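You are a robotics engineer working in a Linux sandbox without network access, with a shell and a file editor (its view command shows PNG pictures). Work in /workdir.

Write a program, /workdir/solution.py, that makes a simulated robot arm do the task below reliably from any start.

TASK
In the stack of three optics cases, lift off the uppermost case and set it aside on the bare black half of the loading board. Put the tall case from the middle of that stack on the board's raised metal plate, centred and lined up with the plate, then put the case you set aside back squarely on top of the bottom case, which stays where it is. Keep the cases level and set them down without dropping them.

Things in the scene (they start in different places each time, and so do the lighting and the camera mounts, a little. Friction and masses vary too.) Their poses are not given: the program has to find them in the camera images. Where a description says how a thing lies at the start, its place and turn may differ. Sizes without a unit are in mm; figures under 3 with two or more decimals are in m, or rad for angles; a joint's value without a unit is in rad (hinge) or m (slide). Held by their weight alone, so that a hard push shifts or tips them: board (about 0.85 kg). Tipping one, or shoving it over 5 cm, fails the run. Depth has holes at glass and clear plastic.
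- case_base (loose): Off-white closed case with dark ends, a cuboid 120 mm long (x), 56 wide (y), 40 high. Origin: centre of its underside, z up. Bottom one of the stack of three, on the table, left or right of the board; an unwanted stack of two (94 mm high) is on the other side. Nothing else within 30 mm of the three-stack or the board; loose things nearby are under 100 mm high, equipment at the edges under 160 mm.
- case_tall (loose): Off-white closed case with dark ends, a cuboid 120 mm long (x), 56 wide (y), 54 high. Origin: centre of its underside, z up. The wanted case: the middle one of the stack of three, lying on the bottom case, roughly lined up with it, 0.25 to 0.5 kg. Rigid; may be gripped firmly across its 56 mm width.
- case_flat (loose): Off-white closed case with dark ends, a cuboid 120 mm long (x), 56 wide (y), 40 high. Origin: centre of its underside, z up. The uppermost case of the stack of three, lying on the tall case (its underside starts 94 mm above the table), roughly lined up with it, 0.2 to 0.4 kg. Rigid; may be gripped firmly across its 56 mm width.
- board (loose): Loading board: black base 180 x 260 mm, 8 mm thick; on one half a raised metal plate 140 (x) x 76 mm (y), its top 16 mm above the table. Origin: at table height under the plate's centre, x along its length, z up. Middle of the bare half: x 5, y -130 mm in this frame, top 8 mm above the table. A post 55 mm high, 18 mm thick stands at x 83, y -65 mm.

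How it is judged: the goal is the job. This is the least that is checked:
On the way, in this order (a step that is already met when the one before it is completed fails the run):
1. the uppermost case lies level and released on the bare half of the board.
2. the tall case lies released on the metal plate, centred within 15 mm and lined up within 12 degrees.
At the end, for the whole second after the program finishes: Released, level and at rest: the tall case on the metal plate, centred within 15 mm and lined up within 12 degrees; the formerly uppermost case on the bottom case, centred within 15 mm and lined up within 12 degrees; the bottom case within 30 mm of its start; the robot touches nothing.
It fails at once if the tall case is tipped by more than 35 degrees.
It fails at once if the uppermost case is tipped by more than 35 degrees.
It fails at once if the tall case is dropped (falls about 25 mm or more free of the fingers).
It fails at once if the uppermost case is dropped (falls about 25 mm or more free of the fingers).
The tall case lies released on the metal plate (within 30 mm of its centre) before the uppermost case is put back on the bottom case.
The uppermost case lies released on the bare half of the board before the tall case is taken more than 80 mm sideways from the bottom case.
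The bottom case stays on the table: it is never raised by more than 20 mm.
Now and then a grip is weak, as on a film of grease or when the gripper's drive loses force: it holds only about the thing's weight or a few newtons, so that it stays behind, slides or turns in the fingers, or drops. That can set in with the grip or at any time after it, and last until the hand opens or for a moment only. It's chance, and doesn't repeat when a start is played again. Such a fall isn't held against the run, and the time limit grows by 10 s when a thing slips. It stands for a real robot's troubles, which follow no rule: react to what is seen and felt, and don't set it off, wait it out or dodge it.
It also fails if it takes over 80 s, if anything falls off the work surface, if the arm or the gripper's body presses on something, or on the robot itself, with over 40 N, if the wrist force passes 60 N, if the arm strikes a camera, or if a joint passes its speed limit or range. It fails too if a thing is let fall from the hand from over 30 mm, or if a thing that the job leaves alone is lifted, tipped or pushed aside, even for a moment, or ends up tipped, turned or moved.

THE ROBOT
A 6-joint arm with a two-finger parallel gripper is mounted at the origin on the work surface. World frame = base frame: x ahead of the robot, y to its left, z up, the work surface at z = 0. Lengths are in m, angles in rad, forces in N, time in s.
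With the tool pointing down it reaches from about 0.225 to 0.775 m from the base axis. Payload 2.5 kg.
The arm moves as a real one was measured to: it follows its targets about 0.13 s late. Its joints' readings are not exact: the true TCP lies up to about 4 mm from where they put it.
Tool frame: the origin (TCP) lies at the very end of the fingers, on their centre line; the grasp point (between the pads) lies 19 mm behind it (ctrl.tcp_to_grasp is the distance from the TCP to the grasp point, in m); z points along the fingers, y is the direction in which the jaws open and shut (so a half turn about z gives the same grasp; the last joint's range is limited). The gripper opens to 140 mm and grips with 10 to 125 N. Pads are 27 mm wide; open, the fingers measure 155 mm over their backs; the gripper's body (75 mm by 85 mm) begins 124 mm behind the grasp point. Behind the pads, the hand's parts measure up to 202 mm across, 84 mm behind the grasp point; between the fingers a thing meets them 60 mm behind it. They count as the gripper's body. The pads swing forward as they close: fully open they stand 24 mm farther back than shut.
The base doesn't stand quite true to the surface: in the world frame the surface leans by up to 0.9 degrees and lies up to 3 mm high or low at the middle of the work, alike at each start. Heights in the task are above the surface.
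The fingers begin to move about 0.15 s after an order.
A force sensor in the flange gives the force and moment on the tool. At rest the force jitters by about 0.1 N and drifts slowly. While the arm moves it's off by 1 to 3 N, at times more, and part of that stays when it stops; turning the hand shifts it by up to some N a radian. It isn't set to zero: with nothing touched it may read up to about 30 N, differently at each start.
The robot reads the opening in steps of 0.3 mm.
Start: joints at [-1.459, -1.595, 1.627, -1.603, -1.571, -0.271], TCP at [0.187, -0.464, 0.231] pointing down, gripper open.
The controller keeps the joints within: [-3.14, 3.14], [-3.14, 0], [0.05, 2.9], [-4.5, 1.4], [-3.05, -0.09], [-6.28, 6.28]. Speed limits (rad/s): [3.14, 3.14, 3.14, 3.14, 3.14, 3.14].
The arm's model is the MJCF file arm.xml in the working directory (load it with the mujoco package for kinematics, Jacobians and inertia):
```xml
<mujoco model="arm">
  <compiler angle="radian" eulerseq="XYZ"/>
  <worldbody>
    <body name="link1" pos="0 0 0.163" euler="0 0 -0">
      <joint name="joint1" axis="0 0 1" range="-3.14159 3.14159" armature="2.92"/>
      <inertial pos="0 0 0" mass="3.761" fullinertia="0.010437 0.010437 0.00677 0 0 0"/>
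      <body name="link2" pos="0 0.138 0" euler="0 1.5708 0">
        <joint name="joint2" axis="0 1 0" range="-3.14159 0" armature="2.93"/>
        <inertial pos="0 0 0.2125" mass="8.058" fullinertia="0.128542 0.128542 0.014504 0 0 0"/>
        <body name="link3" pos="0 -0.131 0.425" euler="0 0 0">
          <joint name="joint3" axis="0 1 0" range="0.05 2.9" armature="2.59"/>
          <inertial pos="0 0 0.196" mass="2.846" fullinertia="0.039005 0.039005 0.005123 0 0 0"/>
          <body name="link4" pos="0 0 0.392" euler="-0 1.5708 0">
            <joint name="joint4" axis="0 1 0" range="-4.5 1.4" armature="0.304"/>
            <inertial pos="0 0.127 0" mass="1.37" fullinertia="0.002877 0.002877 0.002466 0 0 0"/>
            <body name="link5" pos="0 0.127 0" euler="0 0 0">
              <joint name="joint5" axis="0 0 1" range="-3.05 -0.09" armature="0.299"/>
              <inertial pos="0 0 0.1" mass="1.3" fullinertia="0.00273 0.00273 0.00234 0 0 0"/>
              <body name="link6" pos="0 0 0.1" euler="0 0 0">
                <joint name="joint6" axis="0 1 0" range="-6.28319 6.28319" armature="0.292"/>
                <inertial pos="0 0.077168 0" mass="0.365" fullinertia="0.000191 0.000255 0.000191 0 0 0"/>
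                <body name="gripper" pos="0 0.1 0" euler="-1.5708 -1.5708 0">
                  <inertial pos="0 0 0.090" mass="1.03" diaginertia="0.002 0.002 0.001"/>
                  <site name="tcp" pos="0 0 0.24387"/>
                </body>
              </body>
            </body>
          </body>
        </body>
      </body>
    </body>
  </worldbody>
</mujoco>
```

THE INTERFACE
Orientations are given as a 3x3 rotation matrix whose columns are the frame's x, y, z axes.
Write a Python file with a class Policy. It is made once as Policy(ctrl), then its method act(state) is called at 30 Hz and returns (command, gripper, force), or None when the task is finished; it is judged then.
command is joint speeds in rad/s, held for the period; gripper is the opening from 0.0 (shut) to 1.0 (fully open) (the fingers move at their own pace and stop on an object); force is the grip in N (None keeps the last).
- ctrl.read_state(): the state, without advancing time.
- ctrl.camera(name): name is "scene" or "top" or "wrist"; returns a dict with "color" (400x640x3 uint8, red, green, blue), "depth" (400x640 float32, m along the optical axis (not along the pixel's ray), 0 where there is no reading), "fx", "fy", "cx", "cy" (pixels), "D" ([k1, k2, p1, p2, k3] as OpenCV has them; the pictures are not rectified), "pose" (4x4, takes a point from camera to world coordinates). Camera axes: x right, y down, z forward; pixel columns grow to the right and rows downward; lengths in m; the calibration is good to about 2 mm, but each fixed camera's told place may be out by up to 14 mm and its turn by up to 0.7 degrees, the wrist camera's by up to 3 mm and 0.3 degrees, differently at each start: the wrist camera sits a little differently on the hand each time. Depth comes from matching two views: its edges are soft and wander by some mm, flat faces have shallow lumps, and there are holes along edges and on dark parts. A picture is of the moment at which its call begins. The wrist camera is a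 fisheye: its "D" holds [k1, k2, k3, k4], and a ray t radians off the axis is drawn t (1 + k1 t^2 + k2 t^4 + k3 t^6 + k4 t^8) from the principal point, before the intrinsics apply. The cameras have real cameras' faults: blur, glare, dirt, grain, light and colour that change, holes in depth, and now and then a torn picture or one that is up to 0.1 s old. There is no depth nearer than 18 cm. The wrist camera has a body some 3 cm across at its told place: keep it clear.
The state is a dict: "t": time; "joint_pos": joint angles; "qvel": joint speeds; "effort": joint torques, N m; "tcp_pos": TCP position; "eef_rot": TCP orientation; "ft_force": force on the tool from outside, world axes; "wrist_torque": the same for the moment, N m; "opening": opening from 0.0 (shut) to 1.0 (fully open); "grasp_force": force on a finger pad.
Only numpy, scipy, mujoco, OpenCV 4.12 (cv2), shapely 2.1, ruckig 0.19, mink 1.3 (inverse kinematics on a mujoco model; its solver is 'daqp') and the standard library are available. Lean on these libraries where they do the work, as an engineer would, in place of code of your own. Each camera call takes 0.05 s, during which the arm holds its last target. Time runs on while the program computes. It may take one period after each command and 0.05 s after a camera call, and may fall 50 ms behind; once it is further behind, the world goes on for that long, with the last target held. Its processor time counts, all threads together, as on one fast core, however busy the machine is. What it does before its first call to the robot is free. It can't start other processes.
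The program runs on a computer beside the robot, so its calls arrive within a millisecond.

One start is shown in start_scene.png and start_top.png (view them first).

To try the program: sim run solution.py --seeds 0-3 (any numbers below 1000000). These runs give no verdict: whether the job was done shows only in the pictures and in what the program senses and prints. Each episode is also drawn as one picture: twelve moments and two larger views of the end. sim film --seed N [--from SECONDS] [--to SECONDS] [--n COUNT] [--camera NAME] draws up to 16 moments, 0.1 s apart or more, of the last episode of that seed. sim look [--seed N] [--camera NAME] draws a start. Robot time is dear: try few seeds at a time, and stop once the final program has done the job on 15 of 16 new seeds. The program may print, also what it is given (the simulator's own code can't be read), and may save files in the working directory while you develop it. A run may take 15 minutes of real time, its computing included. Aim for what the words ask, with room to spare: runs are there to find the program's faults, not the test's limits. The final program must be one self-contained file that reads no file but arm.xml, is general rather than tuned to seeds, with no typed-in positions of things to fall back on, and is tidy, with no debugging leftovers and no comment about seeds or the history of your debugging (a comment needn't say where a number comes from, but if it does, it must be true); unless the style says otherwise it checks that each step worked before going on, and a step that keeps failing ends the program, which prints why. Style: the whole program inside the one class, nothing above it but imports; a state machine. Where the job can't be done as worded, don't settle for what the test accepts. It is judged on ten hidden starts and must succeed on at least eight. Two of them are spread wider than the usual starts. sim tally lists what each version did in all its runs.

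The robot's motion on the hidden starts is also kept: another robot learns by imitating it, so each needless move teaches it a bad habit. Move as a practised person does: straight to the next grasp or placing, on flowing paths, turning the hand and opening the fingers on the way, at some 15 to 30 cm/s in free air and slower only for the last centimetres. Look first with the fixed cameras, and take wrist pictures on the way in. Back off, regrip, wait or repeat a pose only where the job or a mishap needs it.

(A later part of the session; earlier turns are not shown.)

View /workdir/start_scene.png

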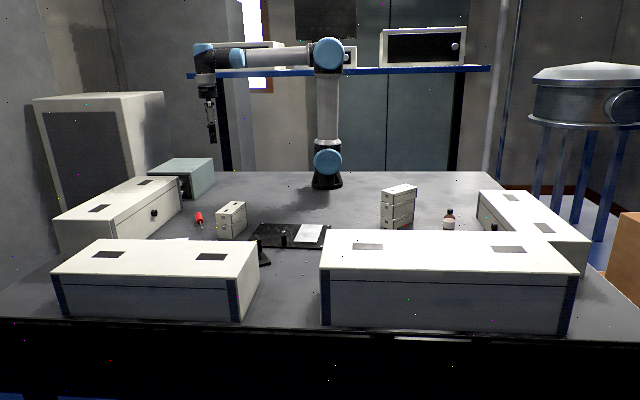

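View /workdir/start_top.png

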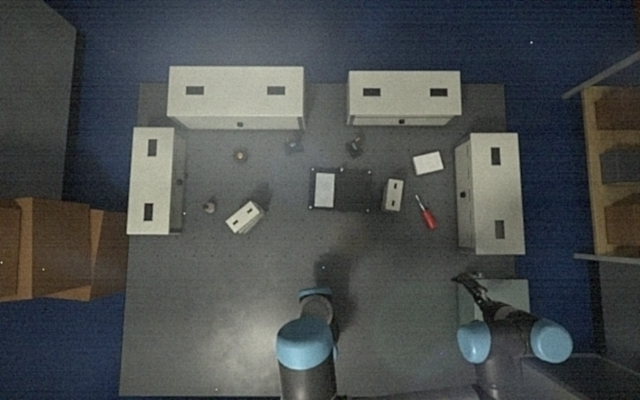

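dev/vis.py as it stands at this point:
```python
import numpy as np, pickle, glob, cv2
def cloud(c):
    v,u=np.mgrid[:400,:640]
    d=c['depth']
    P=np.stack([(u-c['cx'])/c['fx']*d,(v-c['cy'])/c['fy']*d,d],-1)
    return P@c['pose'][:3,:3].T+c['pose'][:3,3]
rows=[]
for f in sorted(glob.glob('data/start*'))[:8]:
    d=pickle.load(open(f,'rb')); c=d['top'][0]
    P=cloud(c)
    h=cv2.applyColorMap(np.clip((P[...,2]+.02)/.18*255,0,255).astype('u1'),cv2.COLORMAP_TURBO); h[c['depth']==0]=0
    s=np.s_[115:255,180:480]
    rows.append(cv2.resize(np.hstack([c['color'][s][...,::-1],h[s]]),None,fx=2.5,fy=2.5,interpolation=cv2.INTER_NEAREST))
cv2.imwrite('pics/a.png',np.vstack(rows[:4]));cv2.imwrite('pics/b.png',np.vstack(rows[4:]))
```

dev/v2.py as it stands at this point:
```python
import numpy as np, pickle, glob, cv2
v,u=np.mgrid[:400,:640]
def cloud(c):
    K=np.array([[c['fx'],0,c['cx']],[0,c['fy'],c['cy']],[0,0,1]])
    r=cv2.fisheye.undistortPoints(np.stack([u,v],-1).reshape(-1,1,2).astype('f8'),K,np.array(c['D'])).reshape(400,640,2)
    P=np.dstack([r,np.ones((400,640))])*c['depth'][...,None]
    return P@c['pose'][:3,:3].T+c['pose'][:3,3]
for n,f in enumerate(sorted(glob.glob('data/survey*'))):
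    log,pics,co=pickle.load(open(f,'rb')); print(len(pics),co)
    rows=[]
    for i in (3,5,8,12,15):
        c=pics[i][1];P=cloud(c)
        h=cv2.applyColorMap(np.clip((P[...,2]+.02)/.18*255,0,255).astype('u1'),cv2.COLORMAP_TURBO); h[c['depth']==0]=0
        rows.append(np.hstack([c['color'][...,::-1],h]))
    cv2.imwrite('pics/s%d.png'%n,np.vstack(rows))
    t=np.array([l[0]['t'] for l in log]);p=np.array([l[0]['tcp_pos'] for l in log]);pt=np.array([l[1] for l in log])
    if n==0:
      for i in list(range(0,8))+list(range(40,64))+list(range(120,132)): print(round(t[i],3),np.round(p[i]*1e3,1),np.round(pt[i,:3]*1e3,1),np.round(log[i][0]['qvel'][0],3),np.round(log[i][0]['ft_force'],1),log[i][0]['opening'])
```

```bash
cd /workdir; cat > solution.py <<'E'
import cv2
import mink
import mujoco
import numpy as np
import ruckig
from scipy.spatial import cKDTree
from scipy.spatial.transform import Rotation


class Policy:
    """Moves the middle case of a stack to the board's plate and restacks the uppermost one.

    The job is three transfers, each a pass through the same state machine:

        survey -> approach -> grip -> lift -> carry -> set_down -> release -> retreat -> done
                     ^                                                |
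                     +------------- next transfer, or again ----------+

    A case that slips during the lift is set back and gripped anew. One that is lost is looked
    for (search) and picked up where it lies. Each state is a method that runs once per period.

    A thing's pose is (x, y, z, yaw) of the middle of its top face. The hand's pose is
    (x, y, z, yaw, pitch) of the TCP, where pitch turns it about the line of the jaws.
    """

    DT = 1 / 30

    # Things. A shape is a list of level rectangles (x, y, z, length, width) about the pose.
    HEIGHT = {"flat": 0.040, "tall": 0.054, "base": 0.040, "board": 0.016}
    LENGTH, WIDTH = 0.120, 0.056
    CASE = [(0, 0, 0, LENGTH, WIDTH)]
    BOARD = [(0, 0, 0, 0.140, 0.076), (0.005, -0.065, -0.008, 0.180, 0.260)]
    POST = (0.083, -0.065, 0.039)
    SPOTS = {"bare half": ("board", (0.005, -0.130, -0.008)),
             "plate": ("board", (0, 0, 0)),
             "bottom case": ("base", (0, 0, 0))}
    TRANSFERS = [("flat", "bare half"), ("tall", "plate"), ("flat", "bottom case")]

    # Hand.
    STROKE = 0.140
    GAP = 0.084
    GRIP_FORCE = 60.0
    GRIP_DEPTH = {"flat": 0.031, "tall": 0.036}
    FLIP = np.diag([1.0, -1.0, -1.0])

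    # Motion.
    SPEED, CLIMB_SPEED, CREEP_SPEED, TURN_SPEED = 0.28, 0.18, 0.018, 1.5
    CLEARANCE = 0.018
    CREEP_ZONE = 0.005
    TOUCH_FORCE, BUMP_FORCE = 5.0, 14.0
    MAX_TRIES = 4

    def __init__(self, ctrl):
        self.ctrl = ctrl
        self.arm = mink.Configuration(mujoco.MjModel.from_xml_path("arm.xml"))
        self.ik_task = mink.FrameTask("tcp", "site", position_cost=1.0, orientation_cost=1.0)
        self.ik_limits = [mink.ConfigurationLimit(self.arm.model),
                          mink.VelocityLimit(self.arm.model, {f"joint{i}": 2.6 for i in range(1, 7)})]
        self.rays = {}
        self.fixes, self.pose, self.spread = {}, {}, {}
        self.forces = []
        self.step, self.tries = 0, 0
        self.jaws = self.STROKE
        self.hold = None
        self.state, self.since = "survey", 0.0

    def act(self, state):
        self.now = state
        self.forces = self.forces[-11:] + [state["ft_force"]]
        getattr(self, self.state)()
        if self.state == "done":
            return None
        return self.joint_speeds(), self.jaws / self.STROKE, self.GRIP_FORCE

    # ------------------------------------------------------------------ states

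    def survey(self):
        """Find the stack, the board and everything to keep clear of, with the top camera."""
        self.arm.update(self.now["joint_pos"])
        self.hand, self.velocity, self.acceleration = self.sensed_hand(), np.zeros(5), np.zeros(5)
        view = self.picture("top")
        table = view["table"]
        stack = board = None
        if table is not None:
            stack_height = sum(self.HEIGHT[name] for name in ("base", "tall", "flat"))
            stack = self.scan(view, self.CASE, table + [0, 0, stack_height], 0.010, (0.5, 0.0), 0.5)
            board = self.scan(view, self.BOARD, table + [0, 0, self.HEIGHT["board"]], 0.004, (0.5, 0.0), 0.4)
        if stack is None or board is None:
            return self.retry("the top camera shows no three-stack or no board", "survey")
        self.assume("flat", stack["pose"], 0.02)
        self.assume("board", board["pose"], 0.02)
        self.stack_up()
        self.first_sight = stack["pose"][:3], board["pose"]
        self.clutter = self.map_clutter(view)
        hand = np.eye(4)
        hand[:3, :3], hand[:3, 3] = self.now["eef_rot"] @ self.FLIP, self.now["tcp_pos"]
        self.mount = np.linalg.inv(hand) @ self.ctrl.camera("wrist")["pose"]
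        self.tries = 0
        self.enter("approach")

    def approach(self):
        """Go to the case and straddle it, refining its pose with wrist pictures on the way."""
        if self.fresh:
            self.jaws = self.GAP
            self.begin_leg(self.grasp_yaw(), [0.13, 0.045, 0.010])
        goal = self.grasp_pose()
        found = self.spread[self.case] < 0.003
        if self.picture_due(goal, not found):
            self.observe(self.picture("wrist"), self.case, "board")
            if self.first_sight is not None and self.spread["flat"] < 0.003:
                self.register_top_camera()
            goal, found = self.grasp_pose(), self.spread[self.case] < 0.003
        entry = self.pose[self.case][2] + self.CLEARANCE
        self.travel(goal if found else np.r_[goal[:2], entry, goal[3:]], entry)
        if self.push() > self.BUMP_FORCE:
            self.lose(self.pose[self.case], f"the fingers bumped on the way to the {self.case} case")
        elif found and self.arrived(goal, 0.006):
            self.goal = goal
            self.enter("grip")
        elif self.extra_pictures > 4:
            self.lose(self.pose[self.case], f"the {self.case} case is not where it was expected")

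    def grip(self):
        """Close on the case, check the width and measure how it sits in the hand."""
        self.jaws = 0.0
        self.move(self.goal)
        squeezing = self.now["grasp_force"] > 0.6 * self.GRIP_FORCE
        if self.elapsed > 0.3 and squeezing and self.holding():
            self.hold = np.array([0, 0, self.GRIP_DEPTH[self.case], 0, 0])
            self.measure_hold(self.picture("wrist"))
            self.source = self.sensed_hand()
            self.enter("lift")
        elif self.elapsed > 1.2:
            self.jaws = self.GAP
            self.retry(f"no firm grip on the {self.case} case", "reopen")

    def reopen(self):
        """Let go of a case that still rests where it was, to grip it anew."""
        self.jaws = self.GAP
        self.move(self.hand * [1, 1, 1, 1, 1])
        if self.opened():
            self.hold = None
            self.enter("approach")

    def lift(self):
        """Rise straight up until a picture shows that the case has come along."""
        if self.fresh:
            self.begin_leg(self.nearest_yaw(self.spot_pose()[3]), [])
            self.goal = self.source + [0, 0, 0.032, 0, 0]
        self.move(self.goal)
        if not self.holding():
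            return self.lose(self.pose[self.case], f"the {self.case} case slipped out")
        if self.now["tcp_pos"][2] > self.source[2] + 0.007:
            view = self.picture("wrist")
            if self.measure_hold(view) > 0.004:
                self.returning = True
                self.retry(f"the {self.case} case slid during the lift", "set_down")
            else:
                self.enter("carry")

    def carry(self):
        """Take the case to just above its spot, watching the spot and the grip on the way."""
        if self.fresh:
            self.returning = False
            self.begin_leg(self.nearest_yaw(self.spot_pose()[3]), [0.20, 0.13, 0.085, 0.008])
        if not self.holding():
            return self.lose(self.carried_pose(), f"the {self.case} case slipped out")
        if self.picture_due(self.placing_pose(), False):
            view = self.picture("wrist")
            self.measure_hold(view)
            self.observe(view, *(["board"], ["board", "base"], ["base"])[self.step])
        goal = self.placing_pose()
        above = goal + [0, 0, self.CREEP_ZONE, 0, 0]
        self.travel(above, goal[2] + self.CLEARANCE)
        if self.push() > self.BUMP_FORCE:
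            self.enter("release" if self.aligned(goal) else "back_off")
        elif self.arrived(above, 0.003):
            self.goal = goal
            self.enter("set_down")

    def back_off(self):
        self.fail("bump")

    def set_down(self):
        """Creep down until the wrist feels the case land."""
        if self.fresh and self.returning:
            self.goal = self.source
        lowest = self.goal - [0, 0, 0.008, 0, 0]
        near = self.hand[2] < self.goal[2] + 2 * self.CREEP_ZONE
        self.move(lowest, self.CREEP_SPEED if near else 3 * self.CREEP_SPEED)
        if not self.holding():
            self.lose(self.carried_pose(), f"the {self.case} case slipped out")
        elif self.push() > self.TOUCH_FORCE or self.now["tcp_pos"][2] < lowest[2] + 0.001:
            self.enter("release")

    def release(self):
        """Open the fingers and check in a picture that the case lies where it should."""
        if self.fresh:
            self.jaws = self.GAP
            self.halt()
            self.assume(self.case, self.carried_pose(), 0.01)
        self.move(self.goal)
        if not self.opened():
            return
        self.hold = None
        view = self.picture("wrist")
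        self.observe(view, "board")
        face = self.fit_face(view, self.pose[self.case])
        if face is not None:
            self.assume(self.case, face["pose"], 0.004)
        if self.returning:
            self.enter("approach")
        elif face is None and self.elapsed < 1.0:
            return
        elif face is None:
            self.lose(self.pose[self.case], f"the {self.case} case is not seen after its release")
        elif self.well_placed(face):
            self.step, self.tries = self.step + 1, 0
            self.enter("approach" if self.step < len(self.TRANSFERS) else "retreat")
        else:
            self.retry(f"the {self.case} case does not lie well on the {self.spot}", "approach")

    def search(self):
        self.fail("search")

    def retreat(self):
        """Take the hand up, clear of the last case."""
        if self.fresh:
            self.goal = np.r_[self.hand[:2], self.pose["flat"][2] + 0.04, self.hand[3:]]
        self.move(self.goal)
        if self.now["tcp_pos"][2] > self.goal[2] - 0.002:
            print("done: the tall case is on the plate and the uppermost case on the bottom case")
            self.enter("done")

    # ------------------------------------------------------------------ bookkeeping

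    @property
    def case(self):
        return self.TRANSFERS[self.step][0]

    @property
    def spot(self):
        return self.TRANSFERS[self.step][1]

    @property
    def fresh(self):
        """True in the first period of a state."""
        if self.since is None:
            self.since = self.now["t"]
        return self.since == self.now["t"]

    @property
    def elapsed(self):
        return 0.0 if self.fresh else self.now["t"] - self.since

    def enter(self, state):
        self.state, self.since = state, None

    def fail(self, reason):
        print(f"giving up: {reason}")
        self.enter("done")

    def retry(self, reason, state):
        self.tries += 1
        if self.tries > self.MAX_TRIES:
            return self.fail(reason)
        print(f"{self.now['t']:.1f} s: {reason}; trying again")
        self.enter(state)

    def lose(self, last_seen, reason):
        self.assume(self.case, last_seen, 0.05)
        self.hold = None
        self.retry(reason, "search")

    def holding(self):
        return abs(self.now["opening"] * self.STROKE - self.WIDTH) < 0.007

    def opened(self):
        return self.now["opening"] * self.STROKE > self.WIDTH + 0.012

    def push(self):
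        """How much the upward force on the hand has risen in the last third of a second."""
        return self.forces[-1][2] - np.median([force[2] for force in self.forces[:6]])

    def well_placed(self, face):
        error = face["pose"] - self.spot_pose() - [0, 0, self.HEIGHT[self.case], 0]
        reach, turn = (0.020, 0.25) if self.spot == "bare half" else (0.008, 0.10)
        return (np.hypot(*error[:2]) < reach and abs(self.fold(error[3])) < turn
                and abs(error[2]) < 0.006 and np.hypot(*face["plane"][:2]) < 0.07)

    # ------------------------------------------------------------------ goals

    @staticmethod
    def fold(angle):
        """The same line direction, within a quarter turn of zero."""
        return (angle + np.pi / 2) % np.pi - np.pi / 2

    @staticmethod
    def turned(yaw, pitch=0.0):
        return Rotation.from_euler("ZY", [yaw, pitch]).as_matrix()

    def nearest_yaw(self, yaw):
        return self.hand[3] + self.fold(yaw - self.hand[3])

    def grasp_yaw(self):
        """The smaller turn, unless that would hide the stack from the camera on the way back."""
        x, y, _, yaw = self.pose[self.case]
        if self.first_sight is None:
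            return self.nearest_yaw(yaw)
        unturned = self.hand[3] + np.arctan2(y, x) - np.arctan2(self.hand[1], self.hand[0])
        outward = np.array([x, y]) - self.pose["board"][:2]
        options = self.nearest_yaw(yaw) + np.pi * np.arange(-1, 2)
        options = options[np.cos(options - np.arctan2(outward[1], outward[0])) > -0.35]
        return options[np.argmin(abs(options - unturned))]

    def grasp_pose(self):
        x, y, z, yaw = self.pose[self.case]
        return np.array([x, y, z - self.GRIP_DEPTH[self.case], self.leg_yaw + self.fold(yaw - self.leg_yaw), 0])

    def spot_pose(self):
        support, offset = self.SPOTS[self.spot]
        pose = self.pose[support]
        return pose + np.r_[self.turned(pose[3]) @ offset, 0]

    def placing_pose(self):
        """The hand's pose that sets the case, as it is held, level on its spot."""
        top = self.spot_pose() + [0, 0, self.HEIGHT[self.case], 0]
        yaw = self.leg_yaw + self.fold(top[3] - self.hold[3] - self.leg_yaw)
        pitch = -self.hold[4]
        return np.r_[top[:3] - self.turned(yaw, pitch) @ self.hold[:3], yaw, pitch]

    def sensed_hand(self):
        yaw, pitch, _ = Rotation.from_matrix(self.now["eef_rot"] @ self.FLIP).as_euler("ZYX")
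        if self.state != "survey":
            yaw = self.nearest_yaw(yaw)
        return np.r_[self.now["tcp_pos"], yaw, pitch]

    def carried_pose(self):
        hand = self.sensed_hand()
        return np.r_[hand[:3] + self.turned(*hand[3:]) @ self.hold[:3], hand[3] + self.hold[3]]

    # ------------------------------------------------------------------ motion

    def begin_leg(self, yaw, picture_distances):
        self.leg_yaw, self.leg_start, self.under_way = yaw, self.hand.copy(), False
        self.picture_distances, self.extra_pictures, self.last_picture = picture_distances, 0, -1.0
        self.obstacles = self.known_points()

    def picture_due(self, goal, needed):
        """Pictures are taken at set distances from the goal, and above it while one is needed."""
        if not self.under_way or self.now["t"] < self.last_picture + 0.2:
            return False
        distance = np.linalg.norm(goal[:2] - self.now["tcp_pos"][:2])
        ahead = [d for d in self.picture_distances if d < distance]
        if len(ahead) == len(self.picture_distances):
            if ahead or not needed:
                return False
            self.extra_pictures += 1
        self.picture_distances, self.last_picture = ahead, self.now["t"]
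        return True

    def misalignment(self, poses, goal):
        error = np.asarray(poses) - goal
        return np.hypot(error[..., 0], error[..., 1]) + 0.06 * (abs(error[..., 3]) + abs(error[..., 4]))

    def aligned(self, goal):
        return self.misalignment(self.sensed_hand(), goal) < 0.004

    def arrived(self, goal, height):
        return self.aligned(goal) and abs(self.hand[2] - goal[2]) < height

    def profile(self, axes, goal, speeds, accelerations):
        """A jerk-limited straight move of some of the hand's axes, from their present motion."""
        move = ruckig.InputParameter(len(axes))
        move.current_position = self.hand[axes].tolist()
        move.current_velocity = self.velocity[axes].tolist()
        move.current_acceleration = self.acceleration[axes].tolist()
        move.target_position = list(goal)
        move.max_velocity, move.max_acceleration = list(speeds), list(accelerations)
        move.max_jerk = [7.0 * a for a in accelerations]
        move.synchronization = ruckig.Synchronization.Phase
        trajectory = ruckig.Trajectory(len(axes))
        ruckig.Ruckig(len(axes)).calculate(move, trajectory)
        return trajectory

    def across(self, goal):
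        way = abs(goal[:2] - self.hand[:2])
        share = np.maximum(way / max(np.hypot(*way), 1e-6), 0.5)
        axes = [0, 1, 3, 4]
        return self.profile(axes, goal[axes], [*(self.SPEED * share), self.TURN_SPEED, 0.6], [0.6, 0.6, 3.5, 2.0])

    def upright(self, z, speed=CLIMB_SPEED):
        return self.profile([2], [z], [speed], [0.8])

    def advance(self, across, upright):
        for axes, trajectory in (([0, 1, 3, 4], across), ([2], upright)):
            self.hand[axes], self.velocity[axes], self.acceleration[axes] = trajectory.at_time(self.DT)

    def move(self, goal, climb_speed=CLIMB_SPEED):
        self.advance(self.across(goal), self.upright(goal[2], climb_speed))

    def halt(self):
        """Take back the lead that the target has over the arm, so that it stops pressing."""
        self.hand[2], self.velocity[2], self.acceleration[2] = self.now["tcp_pos"][2], 0.0, 0.0
        self.goal = self.hand.copy()

    def travel(self, goal, entry):
        """One period of an arc to the goal: set off, and come down, as early as is clear.

        The hand stays above the height `entry` until it is lined up with the goal.
        """
        across = self.across(goal)
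        times = np.linspace(0, across.duration, 30)
        path = np.insert([across.at_time(t)[0] for t in times], 2, 0.0, axis=1)
        floor = np.maximum(self.floor(path), entry)
        floor[self.misalignment(path, goal) < 0.004] = -np.inf
        floor[self.misalignment(path, self.leg_start) < 0.002] = -np.inf

        def clears(upright):
            return all(upright.at_time(t)[0][0] > z - 0.003 for t, z in zip(times, floor))

        upright = self.upright(goal[2])
        if not clears(upright):
            cruise = floor.max() + 0.008
            upright = self.upright(cruise if self.under_way else max(cruise, self.hand[2] + self.lead()))
            if self.under_way and cruise < self.hand[2]:
                glide = (self.hand[2] - cruise) / max(across.duration - 0.4, 0.2)
                upright = self.upright(cruise, np.clip(glide, 0.02, self.CLIMB_SPEED))
        self.under_way = self.under_way or clears(upright)
        self.advance(across if self.under_way else self.across(self.leg_start), upright)

    def lead(self):
        return max(self.velocity[2], 0.0) * 0.16

    def floor(self, path):
        """The least TCP height, at each pose of the path, that clears the known things."""
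        low, high = path[:, :2].min(0) - 0.12, path[:, :2].max(0) + 0.12
        points = self.obstacles[np.all((self.obstacles[:, :2] > low) & (self.obstacles[:, :2] < high), 1)]
        dx, dy = points[:, 0] - path[:, :1], points[:, 1] - path[:, 1:2]
        cos, sin = np.cos(path[:, 3:4]), np.sin(path[:, 3:4])
        along, aside = abs(dx * cos + dy * sin), abs(dy * cos - dx * sin)
        parts = [(0.026, self.GAP / 2 + 0.020, 0.0), (0.035, self.GAP / 2 + 0.050, -0.045)]
        if self.hold is not None:
            hang = self.HEIGHT[self.case] - self.hold[2] + self.LENGTH / 2 * abs(self.hold[4])
            parts.append((self.LENGTH / 2 + 0.014, self.WIDTH / 2 + 0.014, hang))
        heights = [np.where((along < a) & (aside < b), points[:, 2] + hang, -np.inf).max(1, initial=-np.inf)
                   for a, b, hang in parts]
        return np.max(heights, 0) + self.CLEARANCE

    def joint_speeds(self):
        rotation = mink.SO3.from_matrix(self.turned(*self.hand[3:]) @ self.FLIP)
        self.ik_task.set_target(mink.SE3.from_rotation_and_translation(rotation, self.hand[:3]))
        speeds = mink.solve_ik(self.arm, [self.ik_task], self.DT, "daqp", 1e-6, limits=self.ik_limits)
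        self.arm.integrate_inplace(speeds, self.DT)
        return speeds

    # ------------------------------------------------------------------ what is known

    def assume(self, name, pose, sigma):
        """Start a thing's estimate anew."""
        covariance = np.diag([sigma, sigma, sigma, sigma / 0.06]) ** 2
        self.fixes[name] = [(np.array(pose), covariance)]
        self.pose[name], self.spread[name] = np.array(pose), sigma

    def fuse(self, name, pose, covariance):
        """Add a fix. The estimate is a robust mean, since some pictures are torn or old."""
        self.fixes[name].append((pose, covariance))
        poses = np.array([fix[0] for fix in self.fixes[name]])
        informations = np.linalg.inv([fix[1] for fix in self.fixes[name]])

        def misfits(estimate):
            return np.einsum("ni,nij,nj->n", poses - estimate, informations, poses - estimate)

        estimate = min(poses, key=lambda candidate: np.log1p(misfits(candidate) / 6).sum())
        for _ in range(5):
            weighted = informations / (1 + misfits(estimate) / 6)[:, None, None]
            covariance = np.linalg.inv(weighted.sum(0))
            estimate = covariance @ np.einsum("nij,nj->i", weighted, poses)
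        self.pose[name] = estimate
        self.spread[name] = np.sqrt(np.linalg.eigvalsh(covariance[:2, :2])[-1])

    def stack_up(self):
        """Expect the two lower cases straight below the uppermost one."""
        self.assume("tall", self.pose["flat"] - [0, 0, self.HEIGHT["flat"], 0], 0.008)
        self.assume("base", self.pose["tall"] - [0, 0, self.HEIGHT["tall"], 0], 0.008)

    def register_top_camera(self):
        """Shift what the top camera found by its error, as the wrist camera reveals it."""
        stack, board = self.first_sight
        shift = self.pose["flat"][:3] - stack
        self.clutter = self.clutter + shift
        self.fixes["board"][0] = board + np.r_[shift, 0], np.diag([0.006, 0.006, 0.006, 0.03]) ** 2
        self.fuse("board", *self.fixes["board"].pop())
        self.stack_up()
        self.first_sight = None
        self.obstacles = self.known_points()

    def map_clutter(self, view):
        """The highest point in each centimetre of all that stands around the stack and the board."""
        points = view["points"]
        height = points[:, 2] - points[:, :2] @ view["table"][:2] - view["table"][2]
        keep = (height > 0.024) & (height < 0.17) & (np.hypot(points[:, 0], points[:, 1]) < 0.95)
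        for name, (x, y, _, length, width) in (("flat", self.CASE[0]), ("board", self.BOARD[1])):
            local = (points - self.pose[name][:3]) @ self.turned(self.pose[name][3]) - [x, y, 0]
            keep &= (abs(local[:, 0]) > length / 2 + 0.02) | (abs(local[:, 1]) > width / 2 + 0.02)
        points = points[keep][np.argsort(-height[keep])]
        return points[np.unique(np.round(points[:, :2] / 0.01), axis=0, return_index=True)[1]]

    def known_points(self):
        """Points on the tops of all things but the case being moved."""
        def sheet(name, x, y, z, length, width):
            grid = np.meshgrid(x + np.linspace(-length / 2, length / 2, round(length / 0.012)),
                               y + np.linspace(-width / 2, width / 2, round(width / 0.012)), z)
            return np.reshape(grid, (3, -1)).T @ self.turned(self.pose[name][3]).T + self.pose[name][:3]

        sheets = [sheet(name, *self.CASE[0]) for name in ("flat", "tall", "base") if name != self.case]
        sheets += [sheet("board", *part) for part in self.BOARD + [(*self.POST, 0.02, 0.02)]]
        return np.vstack([self.clutter, *sheets])

    # ------------------------------------------------------------------ vision

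    def picture(self, camera):
        """A depth picture with its point cloud and the table's plane z = a x + b y + c."""
        view = dict(self.ctrl.camera(camera), fisheye=camera == "wrist")
        view["K"] = np.array([[view["fx"], 0, view["cx"]], [0, view["fy"], view["cy"]], [0, 0, 1]])
        view["D"] = np.asarray(view["D"], float)
        stride = 3 if view["fisheye"] else 1
        depth = view["depth"][::stride, ::stride]
        if camera not in self.rays:
            pixels = stride * np.indices(depth.shape, float)[::-1].reshape(2, -1).T
            lens = cv2.fisheye if view["fisheye"] else cv2
            rays = lens.undistortPoints(pixels[:, None].copy(), view["K"], view["D"])[:, 0]
            self.rays[camera] = np.c_[rays, np.ones(len(rays))]
        view["cloud"] = (self.rays[camera] * depth.reshape(-1, 1))[depth.ravel() > 0]
        points = self.placed(view, view["pose"])["points"]
        centre, reach = (view["pose"][:2, 3], 0.3) if view["fisheye"] else ((0.5, 0.0), 0.4)
        near = (abs(points[:, 2]) < 0.045) & (np.linalg.norm(points[:, :2] - centre, axis=1) < reach)
        view["points"], view["table"] = points, self.fit_table(points[near][::5])
        return view

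    @staticmethod
    def placed(view, pose):
        """The same picture, with the camera at another pose."""
        return dict(view, pose=pose, points=view["cloud"] @ pose[:3, :3].T + pose[:3, 3])

    @staticmethod
    def fit_plane(points, plane, tolerances):
        design = np.c_[points[:, :2], np.ones(len(points))]
        for tolerance in tolerances:
            inliers = abs(design @ plane - points[:, 2]) < tolerance
            if inliers.sum() < 40:
                return None
            plane = np.linalg.lstsq(design[inliers], points[inliers, 2], rcond=None)[0]
        return plane

    def fit_table(self, points):
        if len(points) < 200:
            return None
        start = np.array([0, 0, np.percentile(points[:, 2], 30)])
        return self.fit_plane(points, start, (0.010, 0.007, 0.005, 0.004, 0.003, 0.003))

    def evidence(self, view, plane, centre, half, cell, tolerance):
        """A map of a plane: 1 where a surface is seen in it, -1 where the view passes through."""
        steps = (np.arange(2 * half) - half + 0.5) * cell
        x, y = np.meshgrid(centre[0] + steps, centre[1] + steps)
        sight = np.dstack([x, y, plane[0] * x + plane[1] * y + plane[2]]) - view["pose"][:3, 3]
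        local = sight @ view["pose"][:3, :3]
        expected = np.maximum(local[..., 2], 1e-3)
        ideal = local[..., :2] / expected[..., None]
        if view["fisheye"]:
            pixels = cv2.fisheye.distortPoints(ideal.reshape(-1, 1, 2), view["K"], view["D"])
        else:
            pixels = cv2.projectPoints(local.reshape(-1, 3), np.zeros(3), np.zeros(3), view["K"], view["D"])[0]
        depth = cv2.remap(view["depth"], pixels.reshape(ideal.shape).astype(np.float32), None, cv2.INTER_NEAREST)
        above = (depth / expected - 1) * (sight @ [-plane[0], -plane[1], 1])
        return np.select([(depth == 0) | (above > tolerance), above < -tolerance], [0, -1], 1).astype(np.float32)

    def match(self, view, shape, plane, tolerance, centre, reach, yaws, cell, rim=0.0):
        """Slide and turn a shape over the evidence; its best pose, with a covariance, or None.

        With a rim, a surface that goes on beyond the shape's edge counts against the pose.
        """
        shifts = round(reach / cell)
        span = 2 * shifts + 1
        scores = np.zeros((len(yaws), span, span), np.float32)
        seen = np.zeros_like(scores)
        area = 0
        for x, y, z, length, width in shape:
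            half = round((reach + np.hypot(abs(x) + length / 2, abs(y) + width / 2)) / cell)
            evidence = self.evidence(view, plane + [0, 0, z], centre, half, cell, tolerance)
            layers = cv2.merge([evidence, abs(evidence), np.maximum(evidence, 0)])
            nx, ny, edge = round(length / cell), round(width / cell), round(rim / cell)
            size = np.array([nx, ny]) + 2 * (shifts + edge)
            area += nx * ny
            for i, yaw in enumerate(yaws):
                turn = self.turned(yaw)[:2, :2]
                origin = half - 0.5 + turn @ (np.array([x, y]) / cell - (size - 1) / 2)
                patch = cv2.warpAffine(layers, np.c_[turn, origin], tuple(size),
                                       flags=cv2.INTER_LINEAR | cv2.WARP_INVERSE_MAP)
                total = cv2.integral(patch, sdepth=cv2.CV_32F)

                def boxed(start, nx, ny):
                    sums = total[ny:, nx:] - total[:-ny, nx:] - total[ny:, :-nx] + total[:-ny, :-nx]
                    return sums[start:start + span, start:start + span]

                inner = boxed(edge, nx, ny)
                scores[i] += inner[..., 0]
                seen[i] += inner[..., 1]
                if edge:
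                    scores[i] -= (boxed(0, nx + 2 * edge, ny + 2 * edge) - inner)[..., 2]
        best = np.unravel_index(scores.argmax(), scores.shape)
        if scores[best] < 0.15 * area or scores[best] < (0.4 if rim or not view["fisheye"] else 0.8) * seen[best]:
            return None
        i, row, column = np.nonzero(scores > scores[best] - 150)
        weights = np.exp((scores[i, row, column] - scores[best]) / 25)
        if rim:
            i, row, column, weights = *np.transpose([best]), np.ones(1)
        offsets = np.exp(1j * yaws[i]) * (column - shifts + 1j * (row - shifts)) * cell
        samples = np.c_[centre[0] + offsets.real, centre[1] + offsets.imag, yaws[i]]
        samples = np.insert(samples, 2, samples[:, :2] @ plane[:2] + plane[2], axis=1)
        pose = np.average(samples, 0, weights)
        covariance = (weights * (samples - pose).T) @ (samples - pose) / weights.sum()
        return dict(pose=pose, covariance=covariance, plane=plane, cover=scores[best] / area)

    def scan(self, view, shape, plane, tolerance, centre, reach):
        """Look for a shape anywhere within reach of the centre and at any yaw."""
        yaws = np.radians(np.arange(0, 180 if shape is self.CASE else 360, 5))
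        rough = self.match(view, shape, plane, tolerance, centre, reach, yaws, 0.005, rim=0.015)
        return rough and self.refine(view, shape, plane, tolerance, rough["pose"])

    def refine(self, view, shape, plane, tolerance, pose):
        yaws = pose[3] + np.radians(np.linspace(-12, 12, 17))
        return self.match(view, shape, plane, tolerance, pose[:2], 0.032, yaws, 0.002)

    def observe(self, view, *names):
        """Refine the poses of things that lie level, from a wrist picture."""
        table = view["table"]
        if table is None:
            return
        self.arm_speed = mink.Configuration.get_frame_jacobian(self.arm, "tcp", "site") @ self.now["qvel"]
        linear, angular = self.arm_speed.reshape(2, 3) @ self.now["eef_rot"].T
        for name in names:
            pose = self.pose[name]
            way = pose[:3] - self.now["tcp_pos"]
            distance = np.hypot(*way[:2])
            if distance > 0.3:
                continue
            plane = self.top_plane(view, name)
            found = self.refine(view, self.BOARD if name == "board" else self.CASE, plane, 0.004, pose)
            if found is not None:
                drift = 0.02 * np.r_[linear + np.cross(angular, way), angular[2]]
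                noise = np.array([0.001, 0.001, 0.001, 0.01]) * (1 + distance / 0.1)
                self.fuse(name, found["pose"], found["covariance"] + np.diag(noise ** 2) + np.outer(drift, drift))

    def top_plane(self, view, name):
        level = {"board": 0.016, "base": 0.040, "tall": 0.094, "flat": 0.134 if self.step == 0 else 0.048}
        return view["table"] + [0, 0, level[name]]

    def fit_face(self, view, pose):
        """The top face of a case near a pose, at whatever height and slope it has."""
        local = (view["points"] - pose[:3]) @ self.turned(pose[3])
        inside = (abs(local[:, 0]) < 0.05) & (abs(local[:, 1]) < 0.02) & (abs(local[:, 2]) < 0.036)
        points = view["points"][inside]
        if len(points) < 40:
            return None
        plane = self.fit_plane(points, np.array([0, 0, np.median(points[:, 2])]), (0.012, 0.006, 0.003, 0.003))
        return None if plane is None else self.refine(view, self.CASE, plane, 0.004, pose)

    def measure_hold(self, view):
        """Update the case's pose in the hand; returns how far it has moved."""
        face = self.fit_face(self.placed(view, self.mount), self.hold[:4])
        if face is None:
            return 0.0
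        hold = np.r_[face["pose"], -np.arctan(face["plane"][0])]
        moved = abs(hold[2] - self.hold[2]) + self.LENGTH / 2 * abs(hold[4] - self.hold[4])
        if self.state == "grip" or moved > 0.002:
            self.hold = hold
        return moved
E
cat > dev/off.py <<'E'
import sys; sys.path.insert(0,'/workdir')
import numpy as np,pickle,glob,time
from solution import Policy
np.set_printoptions(precision=1,suppress=True,linewidth=200)
class C:
    def camera(s,n): return s.d[n]
U=np.array([1e3,1e3,1e3,57.3])
for f in sorted(glob.glob('data/start*')):
    d=pickle.load(open(f,'rb')); c=C(); c.d={n:d[n][0] for n in('top','wrist')}
    p=Policy(c); t=time.time(); p.act(d['st']); print(p.state,[p.pose[k]*U for k in('flat','board')],len(p.clutter),time.time()-t)
for f in sorted(glob.glob('data/survey*')):
    log,pics,(k,b,bd)=pickle.load(open(f,'rb')); c=C(); p=Policy(c); print()
    for st,im in pics:
        c.d={'wrist':im}; t=time.time(); v=p.picture('wrist'); t1=time.time()
        a=p.refine(v,p.CASE,v['table']+[0,0,.134],.004,np.r_[b[1:3],0,b[3]]); t2=time.time()
        bb=p.refine(v,p.BOARD,v['table']+[0,0,.016],.004,np.r_[bd[1:3],0,bd[3]]); t3=time.time()
        pl=p.refine(v,p.BOARD[:1],v['table']+[0,0,.016],.004,np.r_[bd[1:3],0,bd[3]])
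        ff=p.fit_face(v,np.r_[b[1:3],.134,b[3]])
        s=lambda r:'-'*10 if r is None else '%s %s %.2f'%(r['pose']*U,np.sqrt(np.diag(r['covariance']))[[0,1,3]]*U[[0,1,3]],r['cover'])
        print(st['tcp_pos']*1e3,'%.2f'%abs(st['qvel']).max(),v['table']*1e3,'|',s(a),ff and round(ff['pose'][2]*1e3,1),'|',s(bb),pl and pl['pose']*U,np.diff([t,t1,t2,t3])*1e3)
E
OMP_NUM_THREADS=1 python dev/off.py
```

```text
approach [array([ 562. , -235.4,  125.3,   71. ]), array([611.2, 188.1,  12.2,   9.9])] 2380 0.3306441307067871
approach [array([ 534. , -330.5,  143. ,   32.3]), array([555.2,  -3.1,  22.9,   1.3])] 2306 0.2814164161682129
approach [array([ 543.3, -291.7,  143.6,  130.8]), array([611.9,  31.3,  27. , 350.7])] 2114 0.27756738662719727
approach [array([ 449.6, -278.9,  140. ,  106.6]), array([506.1,  98.8,  22.8, 348.4])] 2192 0.26613712310791016
approach [array([ 541.4, -234.9,  118.4,   11.7]), array([659.1,  76.5,  -0.2, 350.2])] 2374 0.2918257713317871
approach [array([ 533.4, -278.5,  134.9,   34.3]), array([515.4,  36.4,  17. , 354.9])] 2280 0.2875092029571533
approach [array([578.3, 184.5, 139.5,  49.4]), array([613. , -49.8,  23. ,  -2.5])] 2339 0.2780632972717285
approach [array([554.1, 193.1, 128.4,  93.3]), array([548. ,  10.2,  10. , 354.9])] 2231 0.2793862819671631

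[ 192.  -461.4  230.6] 0.09 [-5.3  1.9  2. ] | [ 534.9 -301.6  132.5  132. ] [1.9 1.9 2.7] 0.95 133.0 | [601.8  23.5  14.8 -10.3] [1.5 1.8 1.5] 0.26 None [ 4.   3.  10.4]
[ 238.5 -439.5  225.3] 0.33 [-5.6  2.2  2. ] | [ 534.5 -301.3  132.4  131.6] [1.8 1.9 2.7] 0.96 132.5 | [601.4  24.5  14.7  -9.8] [1.2 1.8 1.1] 0.28 [601.8  24.6  14.7 -10.3] [ 2.2  2.9 10.6]
[ 333.8 -394.6  214.4] 0.49 [-5.5  2.4  1.7] | [ 534.4 -299.8  132.   131.2] [1.7 1.8 2.4] 0.96 132.2 | [601.2  26.5  14.5  -9.7] [1.2 1.8 0.7] 0.30 None [ 2.2  2.8 10.6]
[ 442.8 -343.   202. ] 0.40 [-6.8  3.5  2.4] | [ 534.1 -297.   131.7  131.3] [2.  2.2 2.9] 0.89 131.8 | [600.8  27.8  14.3  -9.7] [1.2 1.6 0.7] 0.26 None [ 2.2  2.8 10.2]
[ 520.8 -305.8  193. ] 0.18 [-6.9  3.2  1.9] | [ 534.5 -295.8  131.3  131.5] [1.6 1.6 2.4] 0.93 131.4 | ---------- None [2.2 2.8 9.9]
[ 546.3 -293.7  190.1] 0.02 [-6.7  3.4  1.9] | [ 534.1 -295.   131.3  131.8] [1.8 1.8 3. ] 0.92 131.3 | ---------- None [2.2 2.8 9.6]
[ 547.1 -293.5  183.1] 0.15 [-7.3  3.6  2.2] | [ 534.  -295.2  131.3  131.6] [1.9 1.9 3.1] 0.91 131.4 | ---------- None [2.1 2.8 9.9]
[ 547.  -293.4  157.3] 0.07 [-7.4  4.   2.6] | [ 533.9 -294.9  131.4  131.6] [2.  2.1 3.3] 0.89 131.5 | ---------- None [2.1 2.6 9.2]
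[ 547.  -293.4  155. ] 0.00 [-6.8  3.5  2.1] | [ 533.8 -294.7  131.4  130.9] [2.1 2.2 3.4] 0.88 131.6 | ---------- None [2.1 2.5 9.1]
[ 547.  -293.4  155. ] 0.00 [-6.8  3.6  2.1] | [ 533.7 -294.7  131.4  131.1] [2.1 2.1 3.4] 0.88 131.6 | ---------- None [ 2.4  3.1 10.7]
[ 549.7 -279.3  154.9] 0.15 [-7.3  3.8  2.3] | [ 534.9 -293.7  131.3  129.3] [2.6 2.5 4.2] 0.82 131.4 | ---------- None [ 2.3  3.2 10.6]
[ 570.3 -175.8  155. ] 0.48 [-7.4  3.7  2.2] | [ 531.7 -293.9  131.2  131.4] [1.5 1.6 1.8] 0.92 131.3 | [598.1  30.1  13.9  -9.5] [0.7 0.6 0.2] 0.47 [598.7  29.8  13.9  -9.2] [ 2.3  3.1 10.1]
[597.7 -34.5 155. ] 0.40 [-7.3  3.9  1.9] | [ 530.5 -292.8  130.9  131.6] [1.7 1.8 2.1] 0.94 131.1 | [597.6  30.1  13.6  -9.6] [0.7 0.2 0.3] 0.64 [597.6  30.1  13.6  -9.6] [ 2.3  2.8 10.4]
[609.6  28.1 155. ] 0.04 [-7.5  3.9  1.9] | [ 531.  -292.9  130.8  131.3] [1.7 1.8 2.3] 0.91 131.1 | [597.3  30.1  13.6  -9.7] [0.9 0.3 0.5] 0.67 [597.4  29.8  13.6  -9.7] [ 2.2  2.8 10.3]
[610.2  30.  132.9] 0.33 [-8.   4.   2.1] | [ 531.9 -292.7  130.7  132.2] [1.6 1.7 2.2] 0.91 None | [596.   30.3  13.5  -9.6] [0.5 0.1 0.3] 0.65 [596.6  30.1  13.5  -9.6] [ 2.3  2.6 10.2]
[609.8  30.   68.3] 0.11 [-7.7  4.1  2.1] | [ 530.9 -290.8  130.8  131.4] [3.1 3.4 3.8] 0.57 None | [595.9  30.3  13.7  -9.5] [0.4 0.2 0.2] 0.60 [596.5  29.8  13.7  -9.6] [ 2.3  3.1 10.5]
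[610.  30.  65.] 0.00 [-7.7  3.9  2.2] | [ 531.2 -291.3  131.   131.2] [3.4 3.6 5.1] 0.41 None | [595.9  30.2  13.7  -9.5] [0.4 0.4 0.3] 0.60 [596.4  29.6  13.7  -9.6] [ 2.4  2.8 10.4]
[610.  30.  65.] 0.00 [-7.7  3.9  2.2] | [ 531.  -290.7  130.9  130.4] [3.4 3.7 4.9] 0.42 None | [595.9  30.2  13.7  -9.5] [0.4 0.5 0.2] 0.60 [596.5  29.3  13.7  -9.3] [ 2.3  3.2 10.5]

[ 190.6 -461.2  230.6] 0.07 [0.3 4.9 5.1] | [ 443.  -287.2  137.9  107.7] [2.3 2.8 4.1] 0.72 137.6 | ---------- None [ 4.1  3.1 10. ]
[ 224.5 -437.7  225.3] 0.28 [-0.1  5.5  5.2] | [ 443.6 -286.7  137.6  106.2] [2.5 3.1 4.3] 0.57 137.2 | ---------- None [ 2.2  3.  10.3]
[ 294.1 -389.5  214.4] 0.43 [-0.4  5.9  4.6] | [ 445.1 -285.9  136.8  106.7] [3.3 3.  5.3] 0.56 136.4 | ---------- None [ 2.2  2.9 10. ]
[ 373.6 -334.2  201.9] 0.40 [-1.2  6.8  4.3] | [ 446.8 -283.9  135.9  105.1] [3.5 3.  4.8] 0.41 135.4 | ---------- None [ 2.3  3.1 10.6]
[ 430.4 -294.6  193. ] 0.20 [-1.4  6.7  3.7] | [ 445.9 -283.5  135.1  108.4] [1.7 1.8 2.7] 0.83 134.9 | ---------- None [2.2 2.8 9.4]
[ 449.  -281.6  190.1] 0.02 [-1.8  6.9  3.7] | [ 444.8 -283.4  135.   109.2] [1.6 2.  2.9] 0.88 134.7 | ---------- None [2.1 2.6 9.2]
[ 449.6 -281.3  183.1] 0.15 [-1.7  6.9  3.6] | [ 444.8 -283.   135.   109.6] [1.9 2.2 3.4] 0.81 134.5 | ---------- None [2.1 2.6 9.4]
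[ 449.5 -281.2  157.3] 0.08 [-1.9  6.7  3.7] | [ 444.3 -282.6  135.   109.2] [1.8 2.2 3.5] 0.88 134.6 | ---------- None [2.2 2.6 9.6]
[ 449.5 -281.3  155. ] 0.00 [-1.5  6.6  3.5] | [ 444.4 -282.6  135.   108.6] [1.8 2.2 3.4] 0.74 134.6 | ---------- None [2.3 2.7 9.5]
[ 449.5 -281.3  155. ] 0.00 [-1.6  7.   3.7] | [ 443.5 -283.1  135.   110.8] [2.3 2.4 4.2] 0.75 134.6 | ---------- None [2.3 2.7 9.4]
[ 452.  -264.5  154.9] 0.19 [-1.5  7.   3.5] | [ 444.5 -282.5  134.8  108.5] [1.8 2.1 3.2] 0.82 134.5 | ---------- None [ 2.5  3.2 10.2]
[ 470.3 -142.5  155. ] 0.66 [-3.7  8.8  4.1] | [ 442.9 -280.5  134.   108. ] [1.1 2.  1.9] 0.85 133.6 | [495.9  99.1  19.1 -11.2] [2.3 1.2 1. ] 0.24 None [ 2.3  2.7 10. ]
[494.4  23.9 155.1] 0.58 [-6.8 10.3  4.3] | [ 442.6 -278.7  132.4  108.1] [1.3 1.9 2.1] 0.87 132.1 | [496.   99.1  18.  -11.6] [0.9 0.9 0.7] 0.59 [495.4  98.5  18.  -11.5] [ 2.3  2.7 10. ]
[504.7  97.8 155. ] 0.06 [-8.  10.3  4.3] | [ 442.7 -277.4  131.9  108.9] [1.4 2.  2.3] 0.87 131.5 | [494.9  99.7  17.4 -11.6] [0.7 0.7 0.7] 0.66 [495.   98.8  17.4 -10.9] [2.3 2.6 9.6]
[505.3 100.  132.8] 0.36 [-8.  10.3  4.1] | [ 442.5 -277.1  131.6  107.6] [1.6 3.  2.8] 0.60 131.3 | [494.5  98.4  17.1 -11.8] [0.4 0.7 0.5] 0.65 [494.5  98.3  17.1 -11.3] [2.2 2.6 9.6]
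[504.8 100.   68.4] 0.12 [-8.2 10.4  4.2] | ---------- None | [494.4  98.2  17.2 -11.9] [0.4 0.3 0.4] 0.58 [494.5  97.7  17.2 -11.4] [2.3 2.4 9.8]
[505. 100.  65.] 0.00 [-7.8 10.3  4.1] | ---------- None | [494.3  98.2  17.2 -11.7] [0.6 0.4 0.6] 0.60 [494.2  98.1  17.2 -11.5] [ 2.3  2.4 10.1]
[505. 100.  65.] 0.00 [-8.1 10.5  4.2] | ---------- None | [494.3  98.2  17.3 -11.8] [0.5 0.3 0.5] 0.59 [494.2  98.   17.3 -11.4] [2.5 2.5 9.9]

[ 192.2 -460.5  230.6] 0.16 [-3.1  4.2  4.4] | [ 574.6 -256.4  135.5   71.6] [1.6 2.2 2.5] 0.96 136.1 | ---------- None [4.  2.9 9.7]
[ 240.8 -431.2  225.3] 0.63 [-2.8  5.   4.4] | [ 575.2 -256.5  135.5   72.7] [1.4 2.2 2.4] 0.95 135.4 | ---------- None [ 2.   3.7 12.9]
[ 340.3 -370.9  214.4] 0.94 [-3.6  5.   3.8] | [ 578.2 -257.6  134.4   71. ] [4.1 3.2 5.7] 0.39 None | ---------- None [2.3 2.9 9.9]
[ 454.  -301.7  202. ] 0.81 [-4.2  5.4  3.4] | [ 578.4 -255.9  133.6   74.1] [5.8 3.5 6.6] 0.23 None | ---------- None [2.3 2.9 9.7]
[ 535.3 -252.   193. ] 0.39 [-4.8  5.5  3.1] | [ 577.  -254.8  133.    72.8] [1.6 1.9 2.8] 0.78 132.9 | ---------- None [2.2 2.9 9.6]
[ 561.9 -235.7  190.1] 0.04 [-4.7  5.2  2.8] | [ 577.8 -254.4  132.8   71.8] [1.5 1.8 2.5] 0.90 132.9 | ---------- None [2.2 2.7 9.3]
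[ 562.7 -235.4  183.1] 0.15 [-5.3  5.5  3.2] | [ 577.7 -254.3  132.7   72.2] [1.5 1.8 2.5] 0.90 132.7 | ---------- None [2.2 2.7 9.5]
[ 562.6 -235.3  157.3] 0.07 [-5.1  5.4  3.1] | [ 577.4 -254.3  132.8   72.1] [1.4 1.7 2.5] 0.91 132.7 | ---------- None [2.2 2.6 9.5]
[ 562.7 -235.3  155. ] 0.00 [-5.   5.2  3. ] | [ 577.4 -254.4  132.8   72.2] [1.4 1.7 2.5] 0.91 132.8 | ---------- None [2.1 2.5 9.3]
[ 562.7 -235.3  155. ] 0.00 [-5.   5.3  3. ] | [ 577.4 -254.4  132.8   72.1] [1.4 1.7 2.5] 0.92 132.8 | ---------- None [2.3 2.9 9.5]
[ 564.7 -216.7  154.9] 0.55 [-5.3  5.2  3. ] | [ 576.9 -254.6  132.7   72.1] [1.4 1.7 2.5] 0.91 132.7 | ---------- None [2.1 2.6 9.6]
[580.5 -80.6 155. ] 1.60 [-5.9  5.2  3.1] | [ 575.9 -254.7  132.4   72. ] [1.3 2.  2.3] 0.95 132.4 | ---------- None [ 2.1  2.8 10.1]
[601.  105.1 155.1] 1.28 [-8.   4.5  3.6] | [ 574.8 -253.2  131.9   72.7] [1.4 2.1 2.2] 0.96 132.0 | [624.  170.   15.4  10.4] [0.5 0.6 0.4] 0.50 [624.5 169.5  15.4  11.1] [2.3 2.6 9.6]
[609.7 187.5 155. ] 0.14 [-8.5  4.2  3.7] | [ 574.1 -250.9  131.8   72.6] [1.5 2.4 2.4] 0.92 131.8 | [623.7 170.1  15.2  10.5] [0.5 0.4 0.2] 0.63 [623.6 169.6  15.2  10.4] [2.2 2.6 9.7]
[610.2 190.  132.9] 0.33 [-8.2  4.4  3.5] | [ 574.1 -250.2  131.7   72.4] [2.3 2.8 4.2] 0.58 132.0 | [623.8 169.8  15.1  10.3] [0.6 0.8 0.5] 0.62 [623.6 169.2  15.1   9.5] [2.3 2.7 9.8]
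[609.8 190.   68.3] 0.11 [-9.3  4.3  4. ] | ---------- None | [623.2 169.8  15.   10.2] [1.  0.7 0.6] 0.56 [623.3 169.1  15.    9.7] [ 2.4  2.4 10. ]
[610. 190.  65.] 0.00 [-8.6  4.   3.8] | ---------- None | [623.1 169.8  15.2  10.3] [1.  0.7 0.5] 0.56 [623.2 169.2  15.2  10.1] [ 2.3  2.3 10. ]
[610. 190.  65.] 0.00 [-8.2  4.3  3.6] | ---------- None | [623.1 169.6  15.2  10.2] [1.  0.8 0.6] 0.56 [623.3 169.1  15.2   9.9] [2.4 2.3 9.7]
```

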